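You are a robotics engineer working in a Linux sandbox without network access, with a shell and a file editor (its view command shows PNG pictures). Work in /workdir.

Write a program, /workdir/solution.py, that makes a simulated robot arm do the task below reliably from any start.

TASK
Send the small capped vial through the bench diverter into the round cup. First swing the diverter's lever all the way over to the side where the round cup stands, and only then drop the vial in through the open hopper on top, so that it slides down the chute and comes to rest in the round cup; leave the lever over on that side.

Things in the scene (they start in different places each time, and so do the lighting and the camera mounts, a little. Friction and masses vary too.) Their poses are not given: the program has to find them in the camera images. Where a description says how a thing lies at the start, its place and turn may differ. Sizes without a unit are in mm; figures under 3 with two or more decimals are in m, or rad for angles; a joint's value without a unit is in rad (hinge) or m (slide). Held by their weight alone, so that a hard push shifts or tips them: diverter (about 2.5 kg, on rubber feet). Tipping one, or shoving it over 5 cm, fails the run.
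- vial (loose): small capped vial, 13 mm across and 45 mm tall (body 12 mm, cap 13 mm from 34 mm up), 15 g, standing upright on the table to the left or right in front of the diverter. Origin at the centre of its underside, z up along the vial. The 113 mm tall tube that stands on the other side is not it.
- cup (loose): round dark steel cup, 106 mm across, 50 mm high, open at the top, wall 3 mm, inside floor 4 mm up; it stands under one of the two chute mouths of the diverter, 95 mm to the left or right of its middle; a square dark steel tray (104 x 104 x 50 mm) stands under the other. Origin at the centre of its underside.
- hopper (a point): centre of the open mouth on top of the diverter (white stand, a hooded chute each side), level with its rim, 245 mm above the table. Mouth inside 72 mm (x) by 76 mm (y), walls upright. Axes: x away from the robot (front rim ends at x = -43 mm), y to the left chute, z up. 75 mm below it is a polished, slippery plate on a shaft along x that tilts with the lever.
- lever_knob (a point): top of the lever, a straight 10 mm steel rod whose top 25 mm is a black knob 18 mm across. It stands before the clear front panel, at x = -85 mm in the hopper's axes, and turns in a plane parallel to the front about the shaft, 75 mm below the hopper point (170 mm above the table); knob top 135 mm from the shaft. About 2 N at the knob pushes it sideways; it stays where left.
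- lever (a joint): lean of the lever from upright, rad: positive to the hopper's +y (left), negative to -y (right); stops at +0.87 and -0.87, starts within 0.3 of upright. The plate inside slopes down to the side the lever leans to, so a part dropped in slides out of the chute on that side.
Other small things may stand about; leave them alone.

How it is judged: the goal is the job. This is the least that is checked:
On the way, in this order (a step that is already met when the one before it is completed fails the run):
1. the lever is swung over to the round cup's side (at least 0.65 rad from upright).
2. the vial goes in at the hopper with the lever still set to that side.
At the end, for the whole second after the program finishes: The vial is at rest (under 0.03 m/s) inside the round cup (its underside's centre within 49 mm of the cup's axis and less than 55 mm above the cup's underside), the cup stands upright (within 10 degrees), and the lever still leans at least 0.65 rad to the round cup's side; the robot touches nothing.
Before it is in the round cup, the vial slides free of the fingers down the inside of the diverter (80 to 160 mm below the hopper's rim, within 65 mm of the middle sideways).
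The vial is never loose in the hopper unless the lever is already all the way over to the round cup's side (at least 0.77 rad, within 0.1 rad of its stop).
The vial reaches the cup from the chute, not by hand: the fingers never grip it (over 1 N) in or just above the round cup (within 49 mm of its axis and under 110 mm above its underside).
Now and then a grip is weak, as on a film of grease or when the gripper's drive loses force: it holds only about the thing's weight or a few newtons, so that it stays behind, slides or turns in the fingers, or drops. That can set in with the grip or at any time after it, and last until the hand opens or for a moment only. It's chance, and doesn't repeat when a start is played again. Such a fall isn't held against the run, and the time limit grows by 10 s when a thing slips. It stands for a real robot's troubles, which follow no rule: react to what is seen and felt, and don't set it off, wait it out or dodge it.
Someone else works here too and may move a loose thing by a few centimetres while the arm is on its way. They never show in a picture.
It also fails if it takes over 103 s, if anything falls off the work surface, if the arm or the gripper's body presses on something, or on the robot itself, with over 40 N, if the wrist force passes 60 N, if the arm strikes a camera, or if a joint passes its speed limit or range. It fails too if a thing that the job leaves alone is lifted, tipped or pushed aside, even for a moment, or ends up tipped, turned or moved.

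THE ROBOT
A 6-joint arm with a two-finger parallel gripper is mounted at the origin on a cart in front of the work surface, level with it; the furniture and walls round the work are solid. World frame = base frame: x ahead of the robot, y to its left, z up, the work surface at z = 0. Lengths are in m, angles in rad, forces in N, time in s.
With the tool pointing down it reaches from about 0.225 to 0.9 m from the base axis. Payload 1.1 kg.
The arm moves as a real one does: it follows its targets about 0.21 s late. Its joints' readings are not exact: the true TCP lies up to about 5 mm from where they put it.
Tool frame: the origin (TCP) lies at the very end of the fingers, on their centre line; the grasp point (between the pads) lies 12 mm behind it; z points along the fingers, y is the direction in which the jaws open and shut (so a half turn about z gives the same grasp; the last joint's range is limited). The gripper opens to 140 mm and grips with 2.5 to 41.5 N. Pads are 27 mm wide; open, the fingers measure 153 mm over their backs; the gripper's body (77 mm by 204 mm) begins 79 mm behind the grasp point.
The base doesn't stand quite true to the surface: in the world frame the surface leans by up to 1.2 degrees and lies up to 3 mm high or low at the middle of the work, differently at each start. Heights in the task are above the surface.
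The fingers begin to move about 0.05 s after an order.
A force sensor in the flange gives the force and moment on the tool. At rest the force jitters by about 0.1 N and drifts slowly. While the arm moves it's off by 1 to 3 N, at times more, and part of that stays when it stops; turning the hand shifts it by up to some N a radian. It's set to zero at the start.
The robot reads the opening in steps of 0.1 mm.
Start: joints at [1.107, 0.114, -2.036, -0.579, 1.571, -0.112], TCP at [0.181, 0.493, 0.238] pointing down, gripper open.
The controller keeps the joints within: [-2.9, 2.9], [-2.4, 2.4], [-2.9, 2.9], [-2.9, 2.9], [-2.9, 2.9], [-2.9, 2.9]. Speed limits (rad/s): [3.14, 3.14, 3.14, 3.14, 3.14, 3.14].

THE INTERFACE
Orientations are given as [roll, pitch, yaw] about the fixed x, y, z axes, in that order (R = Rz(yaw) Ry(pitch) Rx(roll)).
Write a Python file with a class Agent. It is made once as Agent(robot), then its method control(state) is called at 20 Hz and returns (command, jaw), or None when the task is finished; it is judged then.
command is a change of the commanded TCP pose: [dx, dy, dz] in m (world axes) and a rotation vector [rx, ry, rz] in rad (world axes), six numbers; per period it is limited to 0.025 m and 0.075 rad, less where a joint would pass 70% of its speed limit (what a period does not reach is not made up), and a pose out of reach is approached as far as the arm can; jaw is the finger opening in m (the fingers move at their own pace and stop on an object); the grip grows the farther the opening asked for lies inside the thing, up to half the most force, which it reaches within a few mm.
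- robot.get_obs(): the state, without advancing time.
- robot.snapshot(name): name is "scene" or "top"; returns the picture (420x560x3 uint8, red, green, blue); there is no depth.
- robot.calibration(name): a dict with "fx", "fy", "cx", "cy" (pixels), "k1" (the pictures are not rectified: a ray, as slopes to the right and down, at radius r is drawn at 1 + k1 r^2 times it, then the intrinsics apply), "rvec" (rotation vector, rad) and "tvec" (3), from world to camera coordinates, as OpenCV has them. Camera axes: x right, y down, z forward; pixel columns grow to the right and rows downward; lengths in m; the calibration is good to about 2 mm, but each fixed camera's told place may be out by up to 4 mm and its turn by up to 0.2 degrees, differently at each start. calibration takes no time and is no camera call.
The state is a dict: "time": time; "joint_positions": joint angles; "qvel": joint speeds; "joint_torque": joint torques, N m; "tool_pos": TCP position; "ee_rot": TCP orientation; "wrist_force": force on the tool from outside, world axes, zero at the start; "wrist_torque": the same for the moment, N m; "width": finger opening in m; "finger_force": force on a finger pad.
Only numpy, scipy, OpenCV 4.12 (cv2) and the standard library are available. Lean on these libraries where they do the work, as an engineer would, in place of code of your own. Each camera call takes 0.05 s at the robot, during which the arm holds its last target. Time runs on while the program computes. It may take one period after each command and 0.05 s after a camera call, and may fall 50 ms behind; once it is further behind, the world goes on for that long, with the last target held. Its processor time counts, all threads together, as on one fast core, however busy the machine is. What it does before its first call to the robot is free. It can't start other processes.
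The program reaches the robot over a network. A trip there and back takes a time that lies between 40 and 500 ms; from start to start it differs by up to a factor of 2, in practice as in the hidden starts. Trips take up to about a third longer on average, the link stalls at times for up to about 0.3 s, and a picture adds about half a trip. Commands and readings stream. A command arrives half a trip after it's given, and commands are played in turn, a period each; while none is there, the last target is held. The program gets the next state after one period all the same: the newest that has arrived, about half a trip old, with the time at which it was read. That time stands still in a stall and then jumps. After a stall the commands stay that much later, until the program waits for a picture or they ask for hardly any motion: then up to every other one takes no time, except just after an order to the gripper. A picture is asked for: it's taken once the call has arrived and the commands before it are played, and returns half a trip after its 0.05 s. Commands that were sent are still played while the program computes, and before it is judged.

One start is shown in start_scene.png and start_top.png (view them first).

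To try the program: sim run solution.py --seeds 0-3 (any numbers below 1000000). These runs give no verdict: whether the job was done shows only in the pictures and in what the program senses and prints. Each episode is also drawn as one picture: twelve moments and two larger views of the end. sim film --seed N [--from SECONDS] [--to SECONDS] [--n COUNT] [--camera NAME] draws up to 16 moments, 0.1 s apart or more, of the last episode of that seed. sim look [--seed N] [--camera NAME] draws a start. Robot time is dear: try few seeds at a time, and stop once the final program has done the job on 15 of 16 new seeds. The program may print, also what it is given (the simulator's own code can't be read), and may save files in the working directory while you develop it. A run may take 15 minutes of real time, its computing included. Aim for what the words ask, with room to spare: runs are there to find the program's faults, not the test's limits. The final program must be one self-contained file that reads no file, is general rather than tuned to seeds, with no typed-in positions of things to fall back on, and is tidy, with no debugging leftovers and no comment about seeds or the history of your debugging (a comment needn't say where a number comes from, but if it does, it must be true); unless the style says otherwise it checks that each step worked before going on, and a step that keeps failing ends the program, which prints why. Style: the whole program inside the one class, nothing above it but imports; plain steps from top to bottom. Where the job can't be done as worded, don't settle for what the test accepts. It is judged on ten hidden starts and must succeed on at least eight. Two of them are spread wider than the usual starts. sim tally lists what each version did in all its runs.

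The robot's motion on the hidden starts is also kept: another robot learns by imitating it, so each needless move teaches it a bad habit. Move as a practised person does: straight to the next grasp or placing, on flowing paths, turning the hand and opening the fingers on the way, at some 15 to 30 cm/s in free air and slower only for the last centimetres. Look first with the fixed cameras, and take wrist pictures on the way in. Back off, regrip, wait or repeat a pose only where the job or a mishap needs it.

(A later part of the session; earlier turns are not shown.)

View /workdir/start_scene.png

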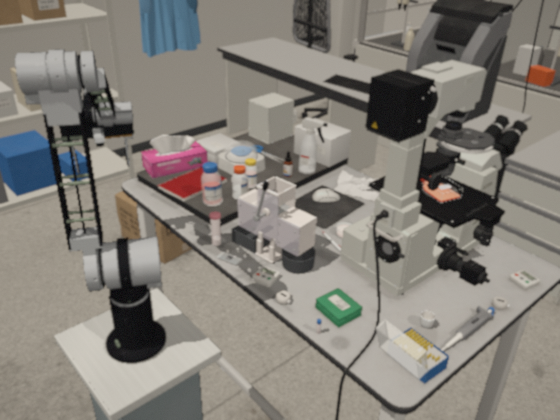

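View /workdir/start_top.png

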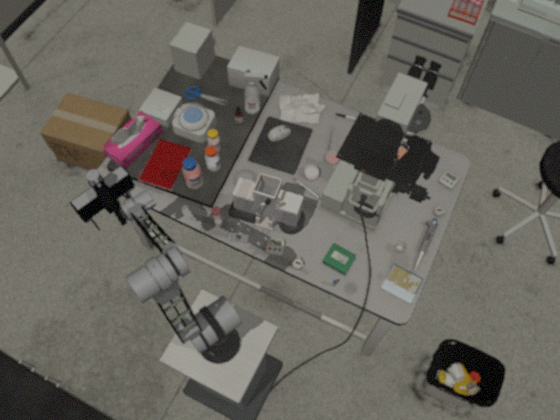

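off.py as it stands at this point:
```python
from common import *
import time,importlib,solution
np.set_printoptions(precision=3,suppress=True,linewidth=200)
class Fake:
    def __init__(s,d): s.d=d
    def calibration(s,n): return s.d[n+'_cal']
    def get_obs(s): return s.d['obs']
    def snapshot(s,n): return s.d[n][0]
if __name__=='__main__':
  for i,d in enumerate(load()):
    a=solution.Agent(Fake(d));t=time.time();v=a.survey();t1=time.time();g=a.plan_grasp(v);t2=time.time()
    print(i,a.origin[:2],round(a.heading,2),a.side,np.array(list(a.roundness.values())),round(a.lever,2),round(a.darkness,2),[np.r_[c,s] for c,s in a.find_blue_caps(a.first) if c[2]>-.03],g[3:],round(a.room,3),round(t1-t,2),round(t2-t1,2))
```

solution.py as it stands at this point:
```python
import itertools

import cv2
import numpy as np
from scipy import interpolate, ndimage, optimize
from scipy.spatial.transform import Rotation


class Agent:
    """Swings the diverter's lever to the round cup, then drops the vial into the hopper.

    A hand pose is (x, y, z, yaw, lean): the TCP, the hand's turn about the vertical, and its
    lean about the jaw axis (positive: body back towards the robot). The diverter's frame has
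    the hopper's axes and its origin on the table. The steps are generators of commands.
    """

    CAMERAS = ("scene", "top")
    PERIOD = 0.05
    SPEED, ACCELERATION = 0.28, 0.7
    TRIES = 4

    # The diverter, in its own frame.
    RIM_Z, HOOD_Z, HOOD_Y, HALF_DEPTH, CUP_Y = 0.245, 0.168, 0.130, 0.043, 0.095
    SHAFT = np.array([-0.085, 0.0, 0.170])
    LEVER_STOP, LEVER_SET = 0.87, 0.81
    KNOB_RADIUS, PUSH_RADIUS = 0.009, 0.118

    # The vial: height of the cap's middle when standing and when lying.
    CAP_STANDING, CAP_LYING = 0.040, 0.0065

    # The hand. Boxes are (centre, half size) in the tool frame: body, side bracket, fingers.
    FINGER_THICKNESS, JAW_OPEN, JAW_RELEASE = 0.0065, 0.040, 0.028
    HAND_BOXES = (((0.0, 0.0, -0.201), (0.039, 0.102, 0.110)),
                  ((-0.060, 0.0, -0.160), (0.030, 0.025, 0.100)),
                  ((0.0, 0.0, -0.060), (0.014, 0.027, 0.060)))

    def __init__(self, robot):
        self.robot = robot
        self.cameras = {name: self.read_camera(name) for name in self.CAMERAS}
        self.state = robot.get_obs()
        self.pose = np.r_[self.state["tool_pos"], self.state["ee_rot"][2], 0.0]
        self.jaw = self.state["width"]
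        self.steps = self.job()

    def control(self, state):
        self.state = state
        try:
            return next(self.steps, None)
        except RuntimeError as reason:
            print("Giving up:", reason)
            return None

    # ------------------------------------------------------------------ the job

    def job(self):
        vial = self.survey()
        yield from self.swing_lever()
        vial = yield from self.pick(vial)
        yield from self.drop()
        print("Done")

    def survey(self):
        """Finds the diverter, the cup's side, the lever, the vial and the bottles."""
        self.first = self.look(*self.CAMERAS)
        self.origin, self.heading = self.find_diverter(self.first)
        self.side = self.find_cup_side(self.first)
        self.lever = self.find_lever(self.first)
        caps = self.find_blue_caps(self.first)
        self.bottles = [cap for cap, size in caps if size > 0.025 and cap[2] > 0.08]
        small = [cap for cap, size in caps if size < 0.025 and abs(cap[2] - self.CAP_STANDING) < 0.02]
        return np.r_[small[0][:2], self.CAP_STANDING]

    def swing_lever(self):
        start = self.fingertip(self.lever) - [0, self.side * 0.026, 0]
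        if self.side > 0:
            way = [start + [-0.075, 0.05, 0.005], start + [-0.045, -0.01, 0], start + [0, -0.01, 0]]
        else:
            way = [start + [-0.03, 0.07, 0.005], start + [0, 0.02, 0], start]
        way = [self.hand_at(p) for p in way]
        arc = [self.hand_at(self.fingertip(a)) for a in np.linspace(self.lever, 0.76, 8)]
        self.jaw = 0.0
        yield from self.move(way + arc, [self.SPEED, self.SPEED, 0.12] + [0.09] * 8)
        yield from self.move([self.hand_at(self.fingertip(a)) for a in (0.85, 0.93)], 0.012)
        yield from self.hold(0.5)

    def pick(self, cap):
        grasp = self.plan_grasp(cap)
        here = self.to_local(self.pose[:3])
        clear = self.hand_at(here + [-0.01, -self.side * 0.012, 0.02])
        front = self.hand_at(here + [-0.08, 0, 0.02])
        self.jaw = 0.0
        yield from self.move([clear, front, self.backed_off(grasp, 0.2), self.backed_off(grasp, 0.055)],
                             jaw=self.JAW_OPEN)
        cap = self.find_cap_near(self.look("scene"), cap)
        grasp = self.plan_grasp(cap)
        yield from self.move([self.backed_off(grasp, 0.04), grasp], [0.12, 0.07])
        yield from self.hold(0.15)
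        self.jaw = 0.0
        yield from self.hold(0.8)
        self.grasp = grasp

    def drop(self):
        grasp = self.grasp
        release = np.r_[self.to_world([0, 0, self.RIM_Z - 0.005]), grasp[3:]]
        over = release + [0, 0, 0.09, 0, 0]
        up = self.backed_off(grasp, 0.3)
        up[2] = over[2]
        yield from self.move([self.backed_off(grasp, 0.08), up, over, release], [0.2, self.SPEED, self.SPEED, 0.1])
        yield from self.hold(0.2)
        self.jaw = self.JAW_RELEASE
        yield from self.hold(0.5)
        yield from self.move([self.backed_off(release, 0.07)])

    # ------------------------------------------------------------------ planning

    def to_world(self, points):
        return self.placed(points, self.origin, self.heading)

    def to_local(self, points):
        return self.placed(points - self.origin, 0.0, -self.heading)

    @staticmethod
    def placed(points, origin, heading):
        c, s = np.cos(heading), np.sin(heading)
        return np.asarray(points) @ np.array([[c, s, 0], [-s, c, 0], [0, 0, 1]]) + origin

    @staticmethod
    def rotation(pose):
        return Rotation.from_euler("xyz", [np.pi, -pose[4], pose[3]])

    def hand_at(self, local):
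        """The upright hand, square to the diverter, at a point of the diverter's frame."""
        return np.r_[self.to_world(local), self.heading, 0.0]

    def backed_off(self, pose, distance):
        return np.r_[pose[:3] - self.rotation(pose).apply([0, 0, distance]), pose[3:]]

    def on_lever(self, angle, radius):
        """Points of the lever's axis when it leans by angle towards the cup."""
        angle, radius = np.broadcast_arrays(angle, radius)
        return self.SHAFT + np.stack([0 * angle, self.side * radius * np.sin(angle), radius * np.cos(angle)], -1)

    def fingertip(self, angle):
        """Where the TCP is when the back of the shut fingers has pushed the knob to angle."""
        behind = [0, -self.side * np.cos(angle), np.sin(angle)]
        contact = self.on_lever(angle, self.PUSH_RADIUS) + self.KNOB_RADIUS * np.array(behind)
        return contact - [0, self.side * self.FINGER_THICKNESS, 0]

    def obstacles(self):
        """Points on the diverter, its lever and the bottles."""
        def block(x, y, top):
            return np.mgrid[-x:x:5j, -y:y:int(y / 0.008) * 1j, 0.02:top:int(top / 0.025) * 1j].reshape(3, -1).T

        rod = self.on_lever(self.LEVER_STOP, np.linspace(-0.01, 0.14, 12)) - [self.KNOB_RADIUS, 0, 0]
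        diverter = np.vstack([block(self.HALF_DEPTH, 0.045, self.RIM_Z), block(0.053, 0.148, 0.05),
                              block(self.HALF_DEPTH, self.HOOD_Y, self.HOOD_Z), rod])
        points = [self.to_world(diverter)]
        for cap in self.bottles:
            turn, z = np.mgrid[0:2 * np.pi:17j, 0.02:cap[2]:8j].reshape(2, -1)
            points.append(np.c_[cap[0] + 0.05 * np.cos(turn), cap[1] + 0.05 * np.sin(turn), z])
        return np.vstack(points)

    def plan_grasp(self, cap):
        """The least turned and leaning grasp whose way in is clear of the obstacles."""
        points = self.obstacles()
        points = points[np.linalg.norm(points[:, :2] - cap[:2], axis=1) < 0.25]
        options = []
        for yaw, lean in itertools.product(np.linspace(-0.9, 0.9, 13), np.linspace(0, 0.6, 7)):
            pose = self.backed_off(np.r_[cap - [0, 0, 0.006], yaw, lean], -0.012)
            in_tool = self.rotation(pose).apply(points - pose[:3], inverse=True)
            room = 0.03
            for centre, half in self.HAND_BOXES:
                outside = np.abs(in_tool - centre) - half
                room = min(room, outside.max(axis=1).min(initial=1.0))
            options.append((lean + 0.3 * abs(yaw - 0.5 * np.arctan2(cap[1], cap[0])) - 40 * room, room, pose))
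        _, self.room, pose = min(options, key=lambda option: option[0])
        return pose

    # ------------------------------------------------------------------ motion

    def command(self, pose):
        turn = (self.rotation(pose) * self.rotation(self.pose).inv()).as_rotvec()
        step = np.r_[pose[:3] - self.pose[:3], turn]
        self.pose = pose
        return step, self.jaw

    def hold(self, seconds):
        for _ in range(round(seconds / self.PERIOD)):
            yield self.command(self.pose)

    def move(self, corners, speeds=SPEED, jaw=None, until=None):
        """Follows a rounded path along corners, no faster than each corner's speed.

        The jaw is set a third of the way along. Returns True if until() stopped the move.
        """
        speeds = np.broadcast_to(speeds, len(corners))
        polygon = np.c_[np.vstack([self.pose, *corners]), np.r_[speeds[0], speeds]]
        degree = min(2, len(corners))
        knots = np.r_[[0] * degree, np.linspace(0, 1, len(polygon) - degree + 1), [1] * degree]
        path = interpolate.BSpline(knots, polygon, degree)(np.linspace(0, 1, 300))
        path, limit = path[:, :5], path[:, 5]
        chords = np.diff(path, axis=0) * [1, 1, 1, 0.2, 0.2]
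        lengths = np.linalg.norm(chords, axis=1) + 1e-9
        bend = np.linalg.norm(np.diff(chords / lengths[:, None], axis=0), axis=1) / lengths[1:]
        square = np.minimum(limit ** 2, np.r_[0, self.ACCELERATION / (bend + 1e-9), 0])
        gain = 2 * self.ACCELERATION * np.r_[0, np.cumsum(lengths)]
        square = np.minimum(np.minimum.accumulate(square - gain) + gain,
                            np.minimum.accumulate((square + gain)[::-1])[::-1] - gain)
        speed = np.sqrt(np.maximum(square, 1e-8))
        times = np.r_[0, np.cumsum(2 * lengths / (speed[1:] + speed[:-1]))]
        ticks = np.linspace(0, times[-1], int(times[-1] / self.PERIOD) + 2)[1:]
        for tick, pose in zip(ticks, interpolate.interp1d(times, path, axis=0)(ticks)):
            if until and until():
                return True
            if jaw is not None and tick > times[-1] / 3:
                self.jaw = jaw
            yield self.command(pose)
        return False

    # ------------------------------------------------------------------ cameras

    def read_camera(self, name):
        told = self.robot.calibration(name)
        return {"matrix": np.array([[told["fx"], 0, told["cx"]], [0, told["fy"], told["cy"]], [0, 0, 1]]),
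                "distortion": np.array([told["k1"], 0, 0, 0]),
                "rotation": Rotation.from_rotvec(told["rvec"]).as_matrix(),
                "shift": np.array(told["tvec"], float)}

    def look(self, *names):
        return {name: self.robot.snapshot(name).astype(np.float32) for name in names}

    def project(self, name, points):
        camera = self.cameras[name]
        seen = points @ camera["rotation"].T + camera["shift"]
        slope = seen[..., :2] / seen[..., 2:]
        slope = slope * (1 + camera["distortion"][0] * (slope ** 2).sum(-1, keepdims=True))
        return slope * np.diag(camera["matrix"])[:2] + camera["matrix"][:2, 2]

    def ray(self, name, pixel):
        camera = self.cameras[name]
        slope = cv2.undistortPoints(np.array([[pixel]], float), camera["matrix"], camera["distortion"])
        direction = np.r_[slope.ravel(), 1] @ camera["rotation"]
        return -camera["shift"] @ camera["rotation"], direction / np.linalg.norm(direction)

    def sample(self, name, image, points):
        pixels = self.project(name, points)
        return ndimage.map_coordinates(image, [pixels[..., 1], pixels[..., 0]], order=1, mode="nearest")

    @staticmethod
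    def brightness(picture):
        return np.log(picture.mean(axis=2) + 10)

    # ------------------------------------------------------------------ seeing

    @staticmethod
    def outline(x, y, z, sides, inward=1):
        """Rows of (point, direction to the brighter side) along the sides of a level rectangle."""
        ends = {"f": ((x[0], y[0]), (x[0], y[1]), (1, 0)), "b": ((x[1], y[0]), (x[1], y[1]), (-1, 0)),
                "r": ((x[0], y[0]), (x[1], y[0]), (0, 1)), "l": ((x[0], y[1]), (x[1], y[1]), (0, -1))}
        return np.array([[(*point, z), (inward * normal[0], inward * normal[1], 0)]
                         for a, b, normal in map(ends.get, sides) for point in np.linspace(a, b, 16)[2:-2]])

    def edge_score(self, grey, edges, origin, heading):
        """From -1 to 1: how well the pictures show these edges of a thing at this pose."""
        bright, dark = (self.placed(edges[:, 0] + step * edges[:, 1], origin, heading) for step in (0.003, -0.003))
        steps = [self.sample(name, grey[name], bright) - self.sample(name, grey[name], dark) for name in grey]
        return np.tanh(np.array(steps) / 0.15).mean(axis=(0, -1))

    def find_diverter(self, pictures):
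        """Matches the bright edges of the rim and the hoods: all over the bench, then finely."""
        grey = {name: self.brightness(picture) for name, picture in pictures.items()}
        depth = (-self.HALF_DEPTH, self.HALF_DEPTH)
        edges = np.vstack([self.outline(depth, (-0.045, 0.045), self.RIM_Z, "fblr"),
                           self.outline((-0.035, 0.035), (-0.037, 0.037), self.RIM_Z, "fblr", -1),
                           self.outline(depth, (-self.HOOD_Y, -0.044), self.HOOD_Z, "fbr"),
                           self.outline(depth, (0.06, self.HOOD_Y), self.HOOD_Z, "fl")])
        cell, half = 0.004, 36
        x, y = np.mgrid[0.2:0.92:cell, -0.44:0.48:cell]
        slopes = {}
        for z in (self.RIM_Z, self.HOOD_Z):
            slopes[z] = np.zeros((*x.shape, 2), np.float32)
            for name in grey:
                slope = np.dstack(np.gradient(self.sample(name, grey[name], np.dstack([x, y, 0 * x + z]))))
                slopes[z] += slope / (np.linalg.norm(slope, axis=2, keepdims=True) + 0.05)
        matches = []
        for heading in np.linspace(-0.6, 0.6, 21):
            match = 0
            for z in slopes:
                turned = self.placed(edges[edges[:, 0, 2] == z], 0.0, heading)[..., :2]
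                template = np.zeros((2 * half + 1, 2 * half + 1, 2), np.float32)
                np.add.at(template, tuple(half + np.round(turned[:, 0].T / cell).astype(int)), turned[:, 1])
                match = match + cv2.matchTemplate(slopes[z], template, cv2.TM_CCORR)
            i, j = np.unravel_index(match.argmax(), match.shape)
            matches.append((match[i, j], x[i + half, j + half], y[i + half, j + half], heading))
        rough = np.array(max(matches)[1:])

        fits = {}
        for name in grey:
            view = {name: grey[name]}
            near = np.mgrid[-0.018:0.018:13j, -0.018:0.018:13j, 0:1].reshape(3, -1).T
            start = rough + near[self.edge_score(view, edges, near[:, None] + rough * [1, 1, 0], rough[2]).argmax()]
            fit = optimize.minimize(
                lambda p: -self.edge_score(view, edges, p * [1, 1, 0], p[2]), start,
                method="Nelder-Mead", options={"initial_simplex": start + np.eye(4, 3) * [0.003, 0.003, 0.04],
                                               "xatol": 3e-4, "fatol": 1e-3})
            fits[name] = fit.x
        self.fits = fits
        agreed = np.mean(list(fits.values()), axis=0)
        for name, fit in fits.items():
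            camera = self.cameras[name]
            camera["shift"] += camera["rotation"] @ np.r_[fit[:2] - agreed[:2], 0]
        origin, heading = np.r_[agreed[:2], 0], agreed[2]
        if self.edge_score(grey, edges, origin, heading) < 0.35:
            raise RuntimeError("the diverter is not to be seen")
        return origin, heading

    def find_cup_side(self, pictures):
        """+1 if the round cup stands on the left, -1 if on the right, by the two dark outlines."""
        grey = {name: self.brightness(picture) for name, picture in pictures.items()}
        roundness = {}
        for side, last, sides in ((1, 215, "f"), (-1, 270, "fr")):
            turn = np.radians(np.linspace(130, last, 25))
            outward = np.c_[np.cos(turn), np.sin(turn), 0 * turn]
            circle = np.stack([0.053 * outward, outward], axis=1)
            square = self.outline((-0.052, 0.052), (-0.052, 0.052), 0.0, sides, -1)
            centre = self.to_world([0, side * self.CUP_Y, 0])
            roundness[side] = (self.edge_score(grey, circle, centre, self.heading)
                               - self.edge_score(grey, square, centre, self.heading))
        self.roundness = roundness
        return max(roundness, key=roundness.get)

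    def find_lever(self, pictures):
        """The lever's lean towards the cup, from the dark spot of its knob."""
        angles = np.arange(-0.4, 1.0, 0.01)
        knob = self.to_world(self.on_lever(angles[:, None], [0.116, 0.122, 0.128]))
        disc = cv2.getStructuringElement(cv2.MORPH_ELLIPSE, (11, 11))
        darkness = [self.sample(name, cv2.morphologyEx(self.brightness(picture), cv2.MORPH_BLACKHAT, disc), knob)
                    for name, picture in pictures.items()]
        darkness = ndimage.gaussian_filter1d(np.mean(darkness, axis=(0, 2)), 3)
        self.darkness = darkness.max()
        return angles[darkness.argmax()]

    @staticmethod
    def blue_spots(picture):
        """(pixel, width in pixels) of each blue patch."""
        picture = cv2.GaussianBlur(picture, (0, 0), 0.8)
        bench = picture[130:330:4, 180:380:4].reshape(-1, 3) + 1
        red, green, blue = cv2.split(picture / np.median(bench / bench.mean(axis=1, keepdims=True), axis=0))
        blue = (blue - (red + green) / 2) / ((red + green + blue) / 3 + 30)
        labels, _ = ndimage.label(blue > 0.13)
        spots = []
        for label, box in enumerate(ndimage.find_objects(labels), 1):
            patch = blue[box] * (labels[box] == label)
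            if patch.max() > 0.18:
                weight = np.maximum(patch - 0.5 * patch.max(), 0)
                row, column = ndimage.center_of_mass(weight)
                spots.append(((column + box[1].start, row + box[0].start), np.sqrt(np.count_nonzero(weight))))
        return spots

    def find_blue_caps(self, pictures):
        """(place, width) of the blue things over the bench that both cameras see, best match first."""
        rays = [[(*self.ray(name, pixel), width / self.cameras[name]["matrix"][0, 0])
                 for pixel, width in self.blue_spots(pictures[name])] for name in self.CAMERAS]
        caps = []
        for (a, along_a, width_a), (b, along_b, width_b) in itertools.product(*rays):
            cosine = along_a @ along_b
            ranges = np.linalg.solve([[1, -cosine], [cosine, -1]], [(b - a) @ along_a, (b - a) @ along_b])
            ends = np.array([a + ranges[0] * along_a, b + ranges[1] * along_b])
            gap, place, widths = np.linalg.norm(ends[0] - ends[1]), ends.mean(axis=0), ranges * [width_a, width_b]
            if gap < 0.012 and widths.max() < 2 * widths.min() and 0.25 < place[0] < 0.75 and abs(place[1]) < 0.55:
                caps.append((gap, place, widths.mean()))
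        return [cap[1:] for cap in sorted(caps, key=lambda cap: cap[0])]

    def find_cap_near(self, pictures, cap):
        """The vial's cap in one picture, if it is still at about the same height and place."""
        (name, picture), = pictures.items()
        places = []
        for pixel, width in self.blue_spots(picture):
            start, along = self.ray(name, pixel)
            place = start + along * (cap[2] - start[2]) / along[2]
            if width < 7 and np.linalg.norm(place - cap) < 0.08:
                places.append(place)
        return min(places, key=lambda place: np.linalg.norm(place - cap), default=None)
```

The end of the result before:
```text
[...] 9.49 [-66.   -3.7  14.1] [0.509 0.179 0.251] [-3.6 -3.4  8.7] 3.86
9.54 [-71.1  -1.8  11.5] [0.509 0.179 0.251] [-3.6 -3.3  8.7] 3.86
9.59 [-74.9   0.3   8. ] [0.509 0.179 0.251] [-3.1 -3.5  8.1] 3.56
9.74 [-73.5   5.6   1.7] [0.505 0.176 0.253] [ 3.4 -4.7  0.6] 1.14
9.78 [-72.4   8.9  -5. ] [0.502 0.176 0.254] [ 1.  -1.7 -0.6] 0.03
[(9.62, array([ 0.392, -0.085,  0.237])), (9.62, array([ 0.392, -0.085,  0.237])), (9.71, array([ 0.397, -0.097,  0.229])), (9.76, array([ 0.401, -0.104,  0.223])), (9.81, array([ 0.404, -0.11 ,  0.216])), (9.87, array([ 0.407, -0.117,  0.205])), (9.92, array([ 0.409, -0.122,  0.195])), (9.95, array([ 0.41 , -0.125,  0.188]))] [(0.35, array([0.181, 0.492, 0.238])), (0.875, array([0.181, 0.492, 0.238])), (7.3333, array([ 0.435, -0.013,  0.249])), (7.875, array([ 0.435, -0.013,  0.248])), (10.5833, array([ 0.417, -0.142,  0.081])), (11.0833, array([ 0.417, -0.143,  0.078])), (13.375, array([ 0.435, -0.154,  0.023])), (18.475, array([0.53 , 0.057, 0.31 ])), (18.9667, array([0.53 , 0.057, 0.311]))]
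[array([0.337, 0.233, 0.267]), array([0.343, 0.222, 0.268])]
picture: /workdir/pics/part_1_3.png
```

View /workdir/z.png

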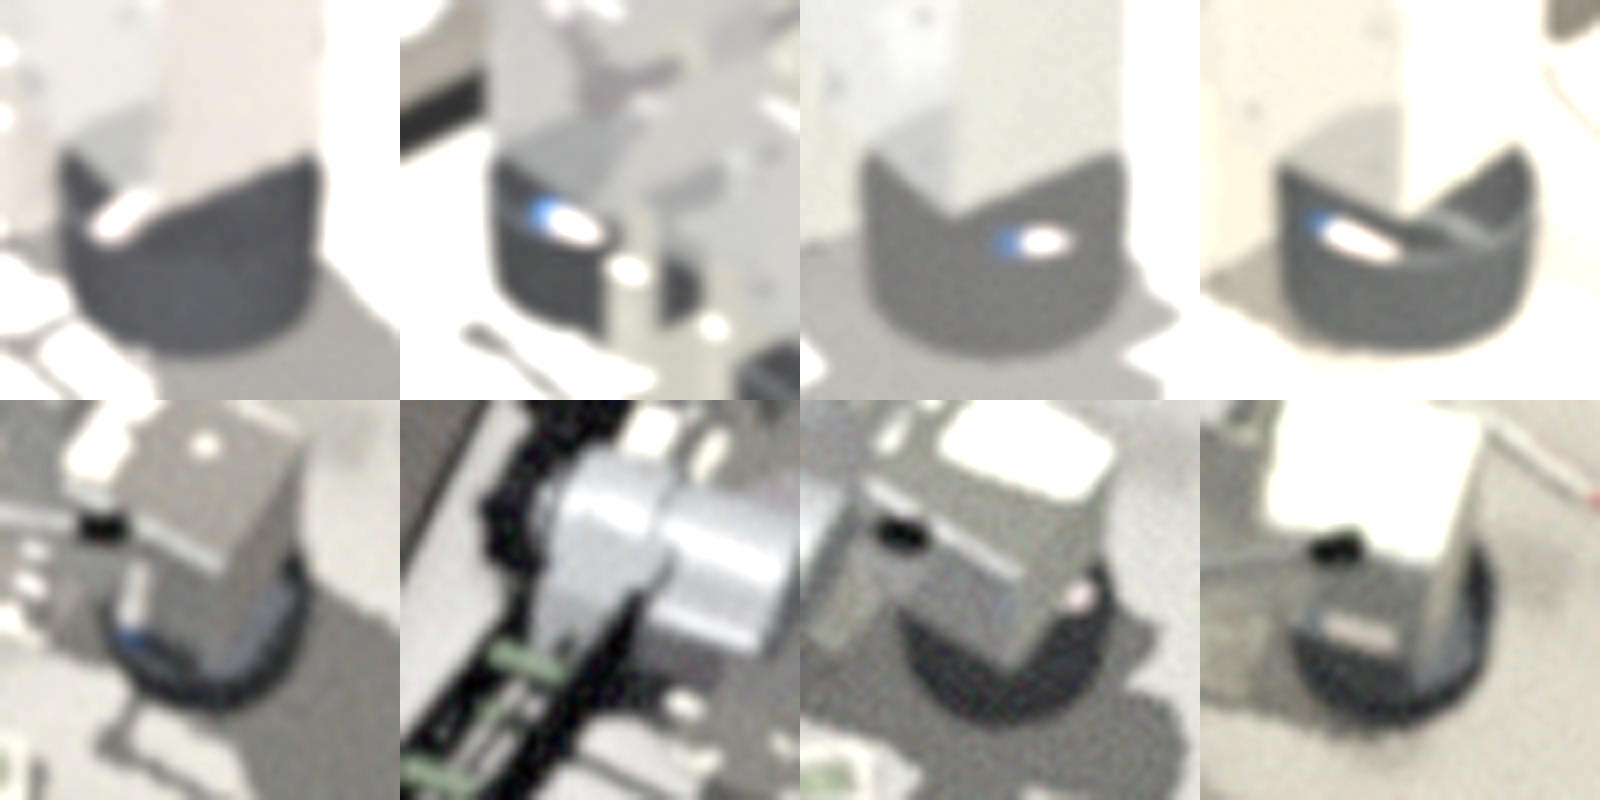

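```bash
cd /workdir; python3 - <<'E'
s=open('solution.py').read()
head='''import itertools

import cv2
import numpy as np
from scipy import interpolate, ndimage, optimize
from scipy.spatial.transform import Rotation


class Agent:
    """Swings the diverter's lever to the round cup, then drops the vial into the hopper.

    A hand pose is (x, y, z, yaw, lean): the TCP, the hand's turn about the vertical, and its
    lean about the jaw axis (positive: body back towards the robot). The diverter's frame has
    the hopper's axes and its origin on the table. The steps are generators of commands.
    """

    CAMERAS = ("scene", "top")
    PERIOD = 0.05
    SPEED, ACCELERATION = 0.28, 0.7
    TRIES = 4

    # The diverter, in its own frame.
    RIM_Z, HOOD_Z, HOOD_Y, HALF_DEPTH = 0.245, 0.168, 0.130, 0.043
    CUP_Y, CUP_RADIUS, CUP_Z = 0.095, 0.053, 0.050
    SHAFT = np.array([-0.085, 0.0, 0.170])
    LEVER_STOP, LEVER_SET = 0.87, 0.82
    KNOB_RADIUS, PUSH_RADIUS = 0.009, 0.120

    # The vial: the height at which its cap is seen when it stands, and its size.
    CAP_Z, VIAL_RADIUS, VIAL_LENGTH = 0.042, 0.0065, 0.045

    # The hand. The boxes (centre, half size; tool frame) are its body and its side bracket,
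    # both drawn out backwards to cover the way in.
    FINGER_THICKNESS, PAD_HALF_WIDTH = 0.0065, 0.0135
    HAND_BOXES = (((0.0, 0.0, -0.201), (0.039, 0.102, 0.110)),
                  ((-0.060, 0.0, -0.160), (0.030, 0.025, 0.100)))
    HOVER, ROOM = 0.048, 0.025

    def __init__(self, robot):
        self.robot = robot
        self.cameras = {name: self.read_camera(name) for name in self.CAMERAS}
        self.state = robot.get_obs()
        self.start = self.pose = np.r_[self.state["tool_pos"], self.state["ee_rot"][2], 0.0]
        self.jaw = self.state["width"]
        self.steps = self.job()

    def control(self, state):
        self.state = state
        try:
            return next(self.steps, None)
        except RuntimeError as reason:
            print("Giving up:", reason)
            return None

    # ------------------------------------------------------------------ the job

    def job(self):
        self.survey()
        way_out = yield from self.swing_lever()
        for _ in range(self.TRIES):
            if (yield from self.pick_vial(way_out)) and (yield from self.drop_vial()):
                return
            yield from self.find_vial_again()
            way_out = self.way_up()
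        raise RuntimeError(f"the vial did not reach the cup in {self.TRIES} tries")

    def survey(self):
        """Finds the diverter, the cup's side, the lever, the vial and the bottles behind it."""
        for _ in range(self.TRIES):
            self.first = self.look(*self.CAMERAS)
            self.background = {name: 0.0 for name in self.CAMERAS}
            if not self.find_diverter(self.first):
                continue
            caps = self.find_blue_caps(self.first)
            vials = [cap for cap, width in caps if width < 0.02 and abs(cap[2] - self.CAP_Z) < 0.025]
            if vials:
                break
        else:
            raise RuntimeError("the diverter and the vial are not both to be seen")
        self.side = self.find_cup_side(self.first)
        self.lever = self.find_lever(self.first)
        self.bottles = [cap for cap, width in caps if width > 0.025 and 0.08 < cap[2] < 0.3]
        self.cap, self.vial_axis = vials[0], None
        for name, picture in self.first.items():
            others = cv2.dilate(self.blueness(picture), np.ones((5, 5), np.uint8)).clip(min=0)
            self.background[name] = cv2.circle(others, np.round(self.project(name, self.cap)).astype(int), 8, 0, -1)

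    def swing_lever(self):
        """Pushes the knob along its arc until the stop is felt. Returns the way on from there."""
        self.jaw = 0.0
        for _ in range(self.TRIES):
            behind = self.fingertip(self.lever) - [0, self.side * 0.028, 0]
            if self.side * (self.to_local(self.pose[:3]) - behind)[1] > 0:
                way_in = behind + np.array([[-0.075, 0.04, 0.005], [-0.045, -0.01, 0], [0, -0.01, 0]]) * [1, self.side, 1]
            else:
                way_in = behind + np.array([[-0.03, -0.07, 0.005], [0, -0.02, 0], [0, 0, 0]]) * [1, self.side, 1]
            angles = np.r_[np.linspace(min(self.lever, 0.7), 0.74, 7), 0.80, 0.86, 0.92, 1.02]
            speeds = [self.SPEED, self.SPEED, 0.14] + [0.10] * 6 + [0.07, 0.025, 0.012, 0.010, 0.010]
            corners = [self.hand_at(point) for point in (*way_in, *map(self.fingertip, angles))]
            sliding = []
            felt = yield from self.move(corners, speeds, until=lambda: self.feels_stop(sliding))

            here = self.to_local(self.pose[:3])
            way_out = [self.hand_at(here + [-0.005, -self.side * 0.012, 0.018]), self.hand_at(here + [-0.08, 0, 0.02])]
            if felt and self.pushed_angle() > 0.79:
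                return way_out
            yield from self.move(way_out + [self.hand_at([-0.16, 0, 0.36])])
            yield from self.hold(0.2)
            self.lever = self.find_lever(self.look(*self.CAMERAS))
            if self.lever > self.LEVER_SET:
                return []
        raise RuntimeError("the lever does not go over to the cup's side")

    def feels_stop(self, sliding):
        """Whether the push has grown well past the sliding forces, which it gathers."""
        force = self.state["finger_force"]
        if force > 0.2:
            sliding.append(force)
        return force > 5 or (len(sliding) > 4 and self.pushed_angle() > 0.7 and force > 1.5 * np.median(sliding))

    def pick_vial(self, way_out):
        """Comes in over the vial, looks whether it has moved, and grips it. Returns success."""
        grasp, width, room = self.plan_grasp()
        if room < 0.004:
            raise RuntimeError("there is no room for the hand round the vial")
        yield from self.move(way_out + [self.backed_off(grasp, 0.22), self.backed_off(grasp, self.HOVER)],
                             jaw=self.opening(width))

        before = self.cap
        if not any(self.follow_cap(name) for name in self.CAMERAS):
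            return False
        if self.vial_axis is not None and np.linalg.norm(self.cap - before) > 0.008:
            return False
        grasp, width, room = self.plan_grasp(near=grasp)
        if room < 0.004:
            return False

        if (yield from self.move([self.backed_off(grasp, self.HOVER - 0.008), grasp], [0.12, 0.08],
                                 until=lambda: self.state["finger_force"] > 3)):
            return False
        if self.vial_axis is not None:
            yield from self.touch_down()
        yield from self.hold(0.1)
        return (yield from self.grip(width))

    def touch_down(self):
        """Lowers the fingertips on to what the vial lies on, then just clears it."""
        if (yield from self.move([self.pose - [0, 0, 0.024, 0, 0]], 0.008,
                                 until=lambda: self.state["finger_force"] > 0.4)):
            yield from self.move([np.r_[self.pose[:2], self.state["tool_pos"][2] + 0.001, self.pose[3:]]])

    def grip(self, width):
        """Shuts the fingers, once more if the grip feels weak. Returns whether they hold the vial."""
        for _ in range(2):
            self.jaw = 0.0
            yield from self.hold(1.5, until=lambda: self.state["finger_force"] > 10 or self.empty())
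            if self.state["finger_force"] > 10 or self.empty():
                break
            self.jaw = width + 0.012
            yield from self.hold(1.0, until=lambda: self.state["width"] > width + 0.008)
        else:
            self.jaw = 0.0
            yield from self.hold(1.0)
        return not self.empty()

    def empty(self):
        return self.state["width"] < self.VIAL_RADIUS

    def drop_vial(self):
        """Carries the vial to the hopper, lets go, and looks where it went. Returns success."""
        height = self.RIM_Z + (-0.003 if self.vial_axis is None else 0.012)
        release = self.backed_off(np.r_[self.to_world([0, 0, height + 0.012]), self.pose[3:]], -0.012)
        over = release + [0, 0, 0.09, 0, 0]
        lost = yield from self.move([*self.way_up(over[2]), over, release], [self.SPEED, self.SPEED, 0.12],
                                    until=self.empty)
        if lost and np.linalg.norm(self.state["tool_pos"][:2] - self.origin[:2]) > 0.08:
            return False
        if not lost:
            yield from self.hold(0.15)
            self.jaw = self.state["width"] + 0.016
            yield from self.hold(0.4)
        yield from self.move([self.backed_off(self.pose, 0.07)])
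        if not (lost or self.state["finger_force"] < 1):
            raise RuntimeError("the fingers do not let go of the vial")
        yield from self.hold(0.3)

        for name in self.CAMERAS:
            rays = [self.ray(name, pixel) for pixel, _ in self.blue_spots(name, self.look(name)[name])]
            if any(self.in_cup(self.at_height(ray, 0.011)) for ray in rays):
                print("Done: the vial is in the round cup.")
                return True
            if any(self.on_bench(self.at_height(ray, self.VIAL_RADIUS)) for ray in rays):
                return False
        print("Done: the vial went down the chute and has not come out on the bench.")
        return True

    def find_vial_again(self):
        """After a mishap: looks from just above, then with the arm out of the way."""
        self.jaw = max(self.jaw, self.opening(2 * self.VIAL_RADIUS))
        yield from self.hold(0.3)
        if self.pose[2] < 0.1:
            yield from self.move([self.backed_off(self.pose, 0.11 - self.pose[2])])
        for attempt in range(self.TRIES):
            if attempt == 1:
                yield from self.move([*self.way_up(), self.start + [0, 0, 0.08, 0, 0]])
            yield from self.hold(0.5)
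            pictures = self.look(*self.CAMERAS)
            caps = [cap for cap, width in self.find_blue_caps(pictures) if width < 0.02 and -0.02 < cap[2] < 0.26]
            if caps:
                break
        else:
            raise RuntimeError("the vial is nowhere to be seen")
        x, y, z = np.abs(self.to_local(caps[0]))
        if x < self.CUP_RADIUS and y < self.CUP_Y + self.CUP_RADIUS and z < self.HOOD_Z - 0.01:
            raise RuntimeError("the vial is in or under the diverter, out of the hand's reach")
        shift = caps[0] - self.cap
        standing = self.vial_axis is None and abs(shift[2]) < 0.015 and np.linalg.norm(shift) < 0.06
        self.cap = caps[0]
        self.vial_axis = None if standing else self.find_vial_axis(pictures)

'''
a=s.index('    # ------------------------------------------------------------------ planning')
s=head+s[a:]
s=s.replace('''    def obstacles(self):''','''    def pushed_angle(self):
        """The lever's lean if the fingers touch the knob where they are now."""
        _, y, z = self.to_local(self.state["tool_pos"]) - self.SHAFT
        return np.arctan2(self.side * y + self.FINGER_THICKNESS, z) + self.KNOB_RADIUS / self.PUSH_RADIUS

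    def way_up(self, height=0.33):
        """The corner at which the hand, drawn back along its fingers, is above everything."""
        return [self.backed_off(self.pose, max(height - self.pose[2], 0.01) / np.cos(self.pose[4]))]

    def opening(self, width):
        return width + (0.034 if self.vial_axis is None else 0.028)

    def in_cup(self, point):
        return np.linalg.norm(self.to_local(point)[:2] - [0, self.side * self.CUP_Y]) < self.CUP_RADIUS + 0.005

    @staticmethod
    def on_bench(point):
        """Whether a point is over the part of the bench that the job takes place on."""
        return 0.28 < point[0] < 0.8 and abs(point[1]) < 0.55

    def obstacles(self):''')
s=s.replace("block(0.053, 0.148, 0.05)","block(self.CUP_RADIUS, self.CUP_Y + self.CUP_RADIUS, self.CUP_Z)")
s=s.replace('''        diverter = np.vstack([block(self.HALF_DEPTH, 0.045, self.RIM_Z), block(self.CUP_RADIUS, self.CUP_Y + self.CUP_RADIUS, self.CUP_Z),
                              block(self.HALF_DEPTH, self.HOOD_Y, self.HOOD_Z), rod])
        points = [self.to_world(diverter)]
''','''        points = [self.to_world(part) for part in (
            rod, block(self.HALF_DEPTH, 0.045, self.RIM_Z), block(self.HALF_DEPTH, self.HOOD_Y, self.HOOD_Z),
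            block(self.CUP_RADIUS, self.CUP_Y + self.CUP_RADIUS, self.CUP_Z))]
''').replace("0.05 * np.cos(turn), cap[1] + 0.05 *","0.055 * np.cos(turn), cap[1] + 0.055 *")
a=s.index('    def plan_grasp');b=s.index('    # ------------------------------------------------------------------ motion')
s=s[:a]+'''    def grasp_options(self):
        """(pose, width between the pads, cost) of the ways to take hold of the vial."""
        bearing = np.arctan2(self.cap[1], self.cap[0])
        if self.vial_axis is None:
            point = np.r_[self.cap[:2], (self.cap[2] + self.CAP_Z) / 2 - 0.005]
            for yaw, lean in itertools.product(np.linspace(-0.9, 0.9, 13), np.linspace(0, 0.6, 7)):
                pose = self.backed_off(np.r_[point, yaw, lean], -0.012)
                yield pose, 2 * self.VIAL_RADIUS, lean + 0.3 * abs(yaw - bearing / 2)
            return
        # A lying vial is taken across or by its ends, starting from a little above it.
        middle = self.cap + self.placed([0.017, 0, 0.005], 0.0, self.vial_axis)
        for quarter, skew, lean in itertools.product(range(-4, 5), (-0.2, 0, 0.2), (0, 0.15, 0.3, 0.45)):
            yaw, by_ends = self.vial_axis + quarter * np.pi / 2 + skew, quarter % 2
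            if abs(yaw - bearing) < 1.7 and not (by_ends and skew):
                tip = middle + self.placed([0.02, 0, self.PAD_HALF_WIDTH], 0.0, yaw) * np.sin(lean)
                width = self.VIAL_LENGTH if by_ends else 2 * self.VIAL_RADIUS
                yield np.r_[tip, yaw, lean], width, lean + abs(skew) + 0.3 * by_ends + 0.05 * abs(yaw)

    def plan_grasp(self, near=None):
        """(pose, width, clearance) of the plainest grasp that has room, turned about as near is."""
        points = self.obstacles()
        points = points[np.linalg.norm(points[:, :2] - self.cap[:2], axis=1) < 0.25]
        ranked = []
        for pose, width, cost in self.grasp_options():
            if near is not None:
                cost = np.abs(pose[3:] - near[3:]).sum()
                if abs(pose[3] - near[3]) > 0.31:
                    continue
            fingers = ((0, 0, -0.06), (self.PAD_HALF_WIDTH, self.opening(width) / 2 + self.FINGER_THICKNESS, 0.06))
            in_tool = self.rotation(pose).apply(points - pose[:3], inverse=True)
            room = min((np.abs(in_tool - centre) - half).max(axis=1).min(initial=self.ROOM)
                       for centre, half in (*self.HAND_BOXES, fingers))
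            ranked.append((cost - 40 * room, pose, width, room))
        return min(ranked, key=lambda option: option[0])[1:]

'''+s[b:]
s=s.replace('''    def hold(self, seconds):
        for _ in range(round(seconds / self.PERIOD)):
''','''    def hold(self, seconds, until=None):
        for _ in range(round(seconds / self.PERIOD)):
            if until and until():
                return
''')
s=s.replace('''    def sample(self''','''    @staticmethod
    def at_height(ray, z):
        start, along = ray
        return start + along * (z - start[2]) / along[2]

    def sample(self''')
s=s.replace('''        """Matches the bright edges of the rim and the hoods: all over the bench, then finely."""''','''        """Matches the bright edges of the rim and the hoods: all over the bench, then finely.

        Each camera is then shifted so that both agree on the place. Returns success.
        """''')
a=s.index('        self.fits = fits');b=s.index('    def find_cup_side')
s=s[:a]+'''            if -fit.fun < 0.25:
                return False
        agreed = np.mean(list(fits.values()), axis=0)
        for name, fit in fits.items():
            self.cameras[name]["shift"] += self.cameras[name]["rotation"] @ np.r_[fit[:2] - agreed[:2], 0]
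        self.origin, self.heading = np.r_[agreed[:2], 0], agreed[2]
        return True

'''+s[b:]
s=s.replace('''            centre = self.to_world([0, side * self.CUP_Y, 0])
            roundness[side] = (self.edge_score(grey, circle, centre, self.heading)
                               - self.edge_score(grey, square, centre, self.heading))
''','''            near = np.mgrid[-0.008:0.008:9j, -0.008:0.008:9j, 0:1].reshape(3, -1).T
            centres = self.to_world(near[:, None] + [0, side * self.CUP_Y, 0])
            roundness[side] = sum(self.edge_score({name: grey[name]}, circle, centres, self.heading).max()
                                  - self.edge_score({name: grey[name]}, square, centres, self.heading).max()
                                  for name in grey)
''').replace("0.053 * outward","self.CUP_RADIUS * outward")
a=s.index('    @staticmethod\n    def blue_spots');b=s.index('        labels, _ = ndimage.label')
s=s[:a]+'''    @staticmethod
    def blueness(picture):
        """How blue each pixel is, after balancing the white on the middle of the picture."""
        picture = cv2.GaussianBlur(picture, (0, 0), 0.8)
        middle = picture[130:330:4, 180:380:4].reshape(-1, 3) + 1
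        red, green, blue = cv2.split(picture / np.median(middle / middle.mean(axis=1, keepdims=True), axis=0))
        return (blue - (red + green) / 2) / ((red + green + blue) / 3 + 30)

    def blue_spots(self, name, picture):
        """(pixel, width in pixels) of each blue patch that is not part of the background."""
        blue = self.blueness(picture) - self.background[name]
'''+s[b:]
s=s.replace("self.blue_spots(pictures[name])","self.blue_spots(name, pictures[name])").replace("0.25 < place[0] < 0.75 and abs(place[1]) < 0.55","self.on_bench(place)")
a=s.index('    def find_cap_near')
s=s[:a]+'''    def follow_cap(self, name):
        """Takes one picture and shifts the vial's place as its cap has shifted. Returns success."""
        places = [self.at_height(self.ray(name, pixel), self.cap[2])
                  for pixel, width in self.blue_spots(name, self.look(name)[name]) if width < 7]
        places = [place for place in places if np.linalg.norm(place - self.cap) < 0.07]
        if places:
            self.cap = min(places, key=lambda place: np.linalg.norm(place - self.cap))
        return bool(places)

    def find_vial_axis(self, pictures):
        """The direction from a lying vial's cap to its foot: a stripe that was not there at first."""
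        angles = np.linspace(-np.pi, np.pi, 72, endpoint=False)
        strip = np.array([[(along, across, 0) for along in np.linspace(0.012, 0.034, 6)]
                          for across in (-0.015, 0, 0.015)])
        points = np.array([self.placed(strip, self.cap, angle) for angle in angles])
        stripe = 0
        for name, picture in pictures.items():
            change = self.brightness(picture) - self.brightness(self.first[name])
            left, centre, right = self.sample(name, change, points).transpose(1, 0, 2)
            stripe = stripe + (centre - np.maximum(left, right)).mean(axis=1)
        return angles[ndimage.gaussian_filter1d(stripe, 1.5, mode="wrap").argmax()]
'''
open('solution.py','w').write(s)
o=open('off.py').read()
o=o.replace("v=a.survey()","a.survey()").replace("g=a.plan_grasp(v)","g,w,a.room=a.plan_grasp()").replace("[np.r_[c,s] for c,s in a.find_blue_caps(a.first) if c[2]>-.03]","a.cap,len(a.bottles),[len(a.blue_spots(n,d[n][1].astype(np.float32))) for n in a.CAMERAS]")
open('off.py','w').write(o)
E
python3 off.py
```

```text
0 [0.569 0.09 ] 0.12 -1 [-0.282  0.348] 0.23 1.28 [0.377 0.335 0.045] 2 [1, 1] [0.3 0. ] 0.025 0.21 0.01
1 [0.538 0.067] -0.17 -1 [-0.384  0.13 ] -0.08 1.03 [0.432 0.247 0.047] 2 [1, 1] [0.15 0.  ] 0.02 0.2 0.01
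2 [0.53  0.057] -0.14 -1 [-0.281  0.243] 0.26 1.26 [ 0.416 -0.144  0.038] 2 [1, 1] [0.6 0. ] 0.025 0.2 0.01
3 [0.594 0.097] 0.02 1 [ 0.57  -0.271] -0.31 1.19 [0.469 0.192 0.04 ] 2 [1, 1] [-0.15  0.2 ] 0.025 0.2 0.01
4 [0.571 0.   ] -0.14 1 [ 0.122 -0.356] -0.11 0.95 [0.469 0.239 0.043] 2 [1, 1] [0.75 0.  ] 0.025 0.2 0.01
5 [0.555 0.01 ] -0.07 1 [ 0.278 -0.238] 0.21 1.19 [0.456 0.231 0.047] 2 [1, 1] [0.3 0.5] 0.025 0.21 0.01
6 [0.558 0.067] -0.06 -1 [-0.335  0.331] 0.24 0.65 [ 0.461 -0.122  0.044] 2 [1, 1] [0.9 0. ] 0.025 0.21 0.01
7 [0.576 0.096] -0.09 1 [ 0.309 -0.224] 0.05 0.99 [0.378 0.329 0.046] 2 [1, 1] [0.3 0. ] 0.025 0.21 0.01
8 [0.544 0.047] 0.07 1 [ 0.128 -0.295] 0.04 0.91 [0.383 0.3   0.045] 2 [1, 1] [0.3 0. ] 0.025 0.21 0.01
9 [0.583 0.097] 0.06 -1 [-0.151  0.31 ] -0.23 1.24 [0.387 0.328 0.044] 2 [1, 1] [0.3 0. ] 0.025 0.2 0.01
10 [0.526 0.021] -0.11 -1 [-0.431  0.334] 0.11 0.62 [0.399 0.275 0.045] 1 [1, 1] [0.3 0. ] 0.025 0.21 0.01
11 [ 0.517 -0.022] -0.14 1 [ 0.584 -0.458] 0.23 1.15 [ 0.379 -0.164  0.042] 2 [1, 1] [-0.15  0.  ] 0.025 0.2 0.01
12 [ 0.537 -0.013] -0.08 1 [ 0.286 -0.418] 0.27 0.97 [ 0.369 -0.336  0.043] 2 [1, 1] [-0.3  0. ] 0.025 0.2 0.01
13 [0.573 0.08 ] -0.09 -1 [-0.215  0.301] 0.04 1.21 [0.4   0.329 0.036] 1 [1, 1] [0.3 0. ] 0.025 0.2 0.01
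14 [0.525 0.063] 0.1 1 [ 0.487 -0.384] -0.22 0.89 [ 0.448 -0.142  0.042] 1 [1, 1] [0.3 0. ] 0.025 0.2 0.01
15 [0.564 0.006] -0.15 1 [ 0.056 -0.359] -0.17 0.84 [ 0.378 -0.184  0.039] 2 [1, 1] [-0.3  0. ] 0.025 0.2 0.01
16 [0.519 0.073] -0.06 1 [ 0.25  -0.463] -0.11 1.04 [ 0.373 -0.313  0.035] 1 [1, 1] [-0.3  0. ] 0.025 0.2 0.01
17 [0.564 0.058] -0.13 -1 [-0.287  0.424] -0.04 1.0 [ 0.385 -0.26   0.035] 2 [1, 1] [-0.3  0. ] 0.025 0.2 0.01
18 [0.598 0.098] -0.05 1 [ 0.157 -0.228] 0.1 1.24 [0.504 0.225 0.043] 2 [1, 1] [-0.15  0.3 ] 0.017 0.2 0.01
19 [0.533 0.006] -0.14 1 [ 0.374 -0.337] -0.1 0.99 [ 0.798 -0.523  0.018] 2 [1, 1] [-0.3  0. ] 0.025 0.2 0.01
20 [0.596 0.11 ] 0.01 -1 [-0.29   0.435] -0.28 1.32 [0.411 0.172 0.038] 1 [1, 1] [0.15 0.  ] 0.025 0.21 0.01
21 [0.532 0.008] -0.14 1 [ 0.403 -0.242] -0.05 0.87 [ 0.403 -0.304  0.043] 2 [1, 1] [-0.3  0. ] 0.025 0.2 0.01
22 [0.603 0.094] 0.04 1 [ 0.211 -0.3  ] 0.16 0.97 [ 0.793 -0.53   0.026] 2 [1, 1] [-0.3  0. ] 0.025 0.2 0.01
23 [0.524 0.044] -0.11 1 [ 0.497 -0.461] 0.07 0.94 [0.389 0.232 0.038] 2 [1, 1] [-0.15  0.  ] 0.025 0.2 0.01
```

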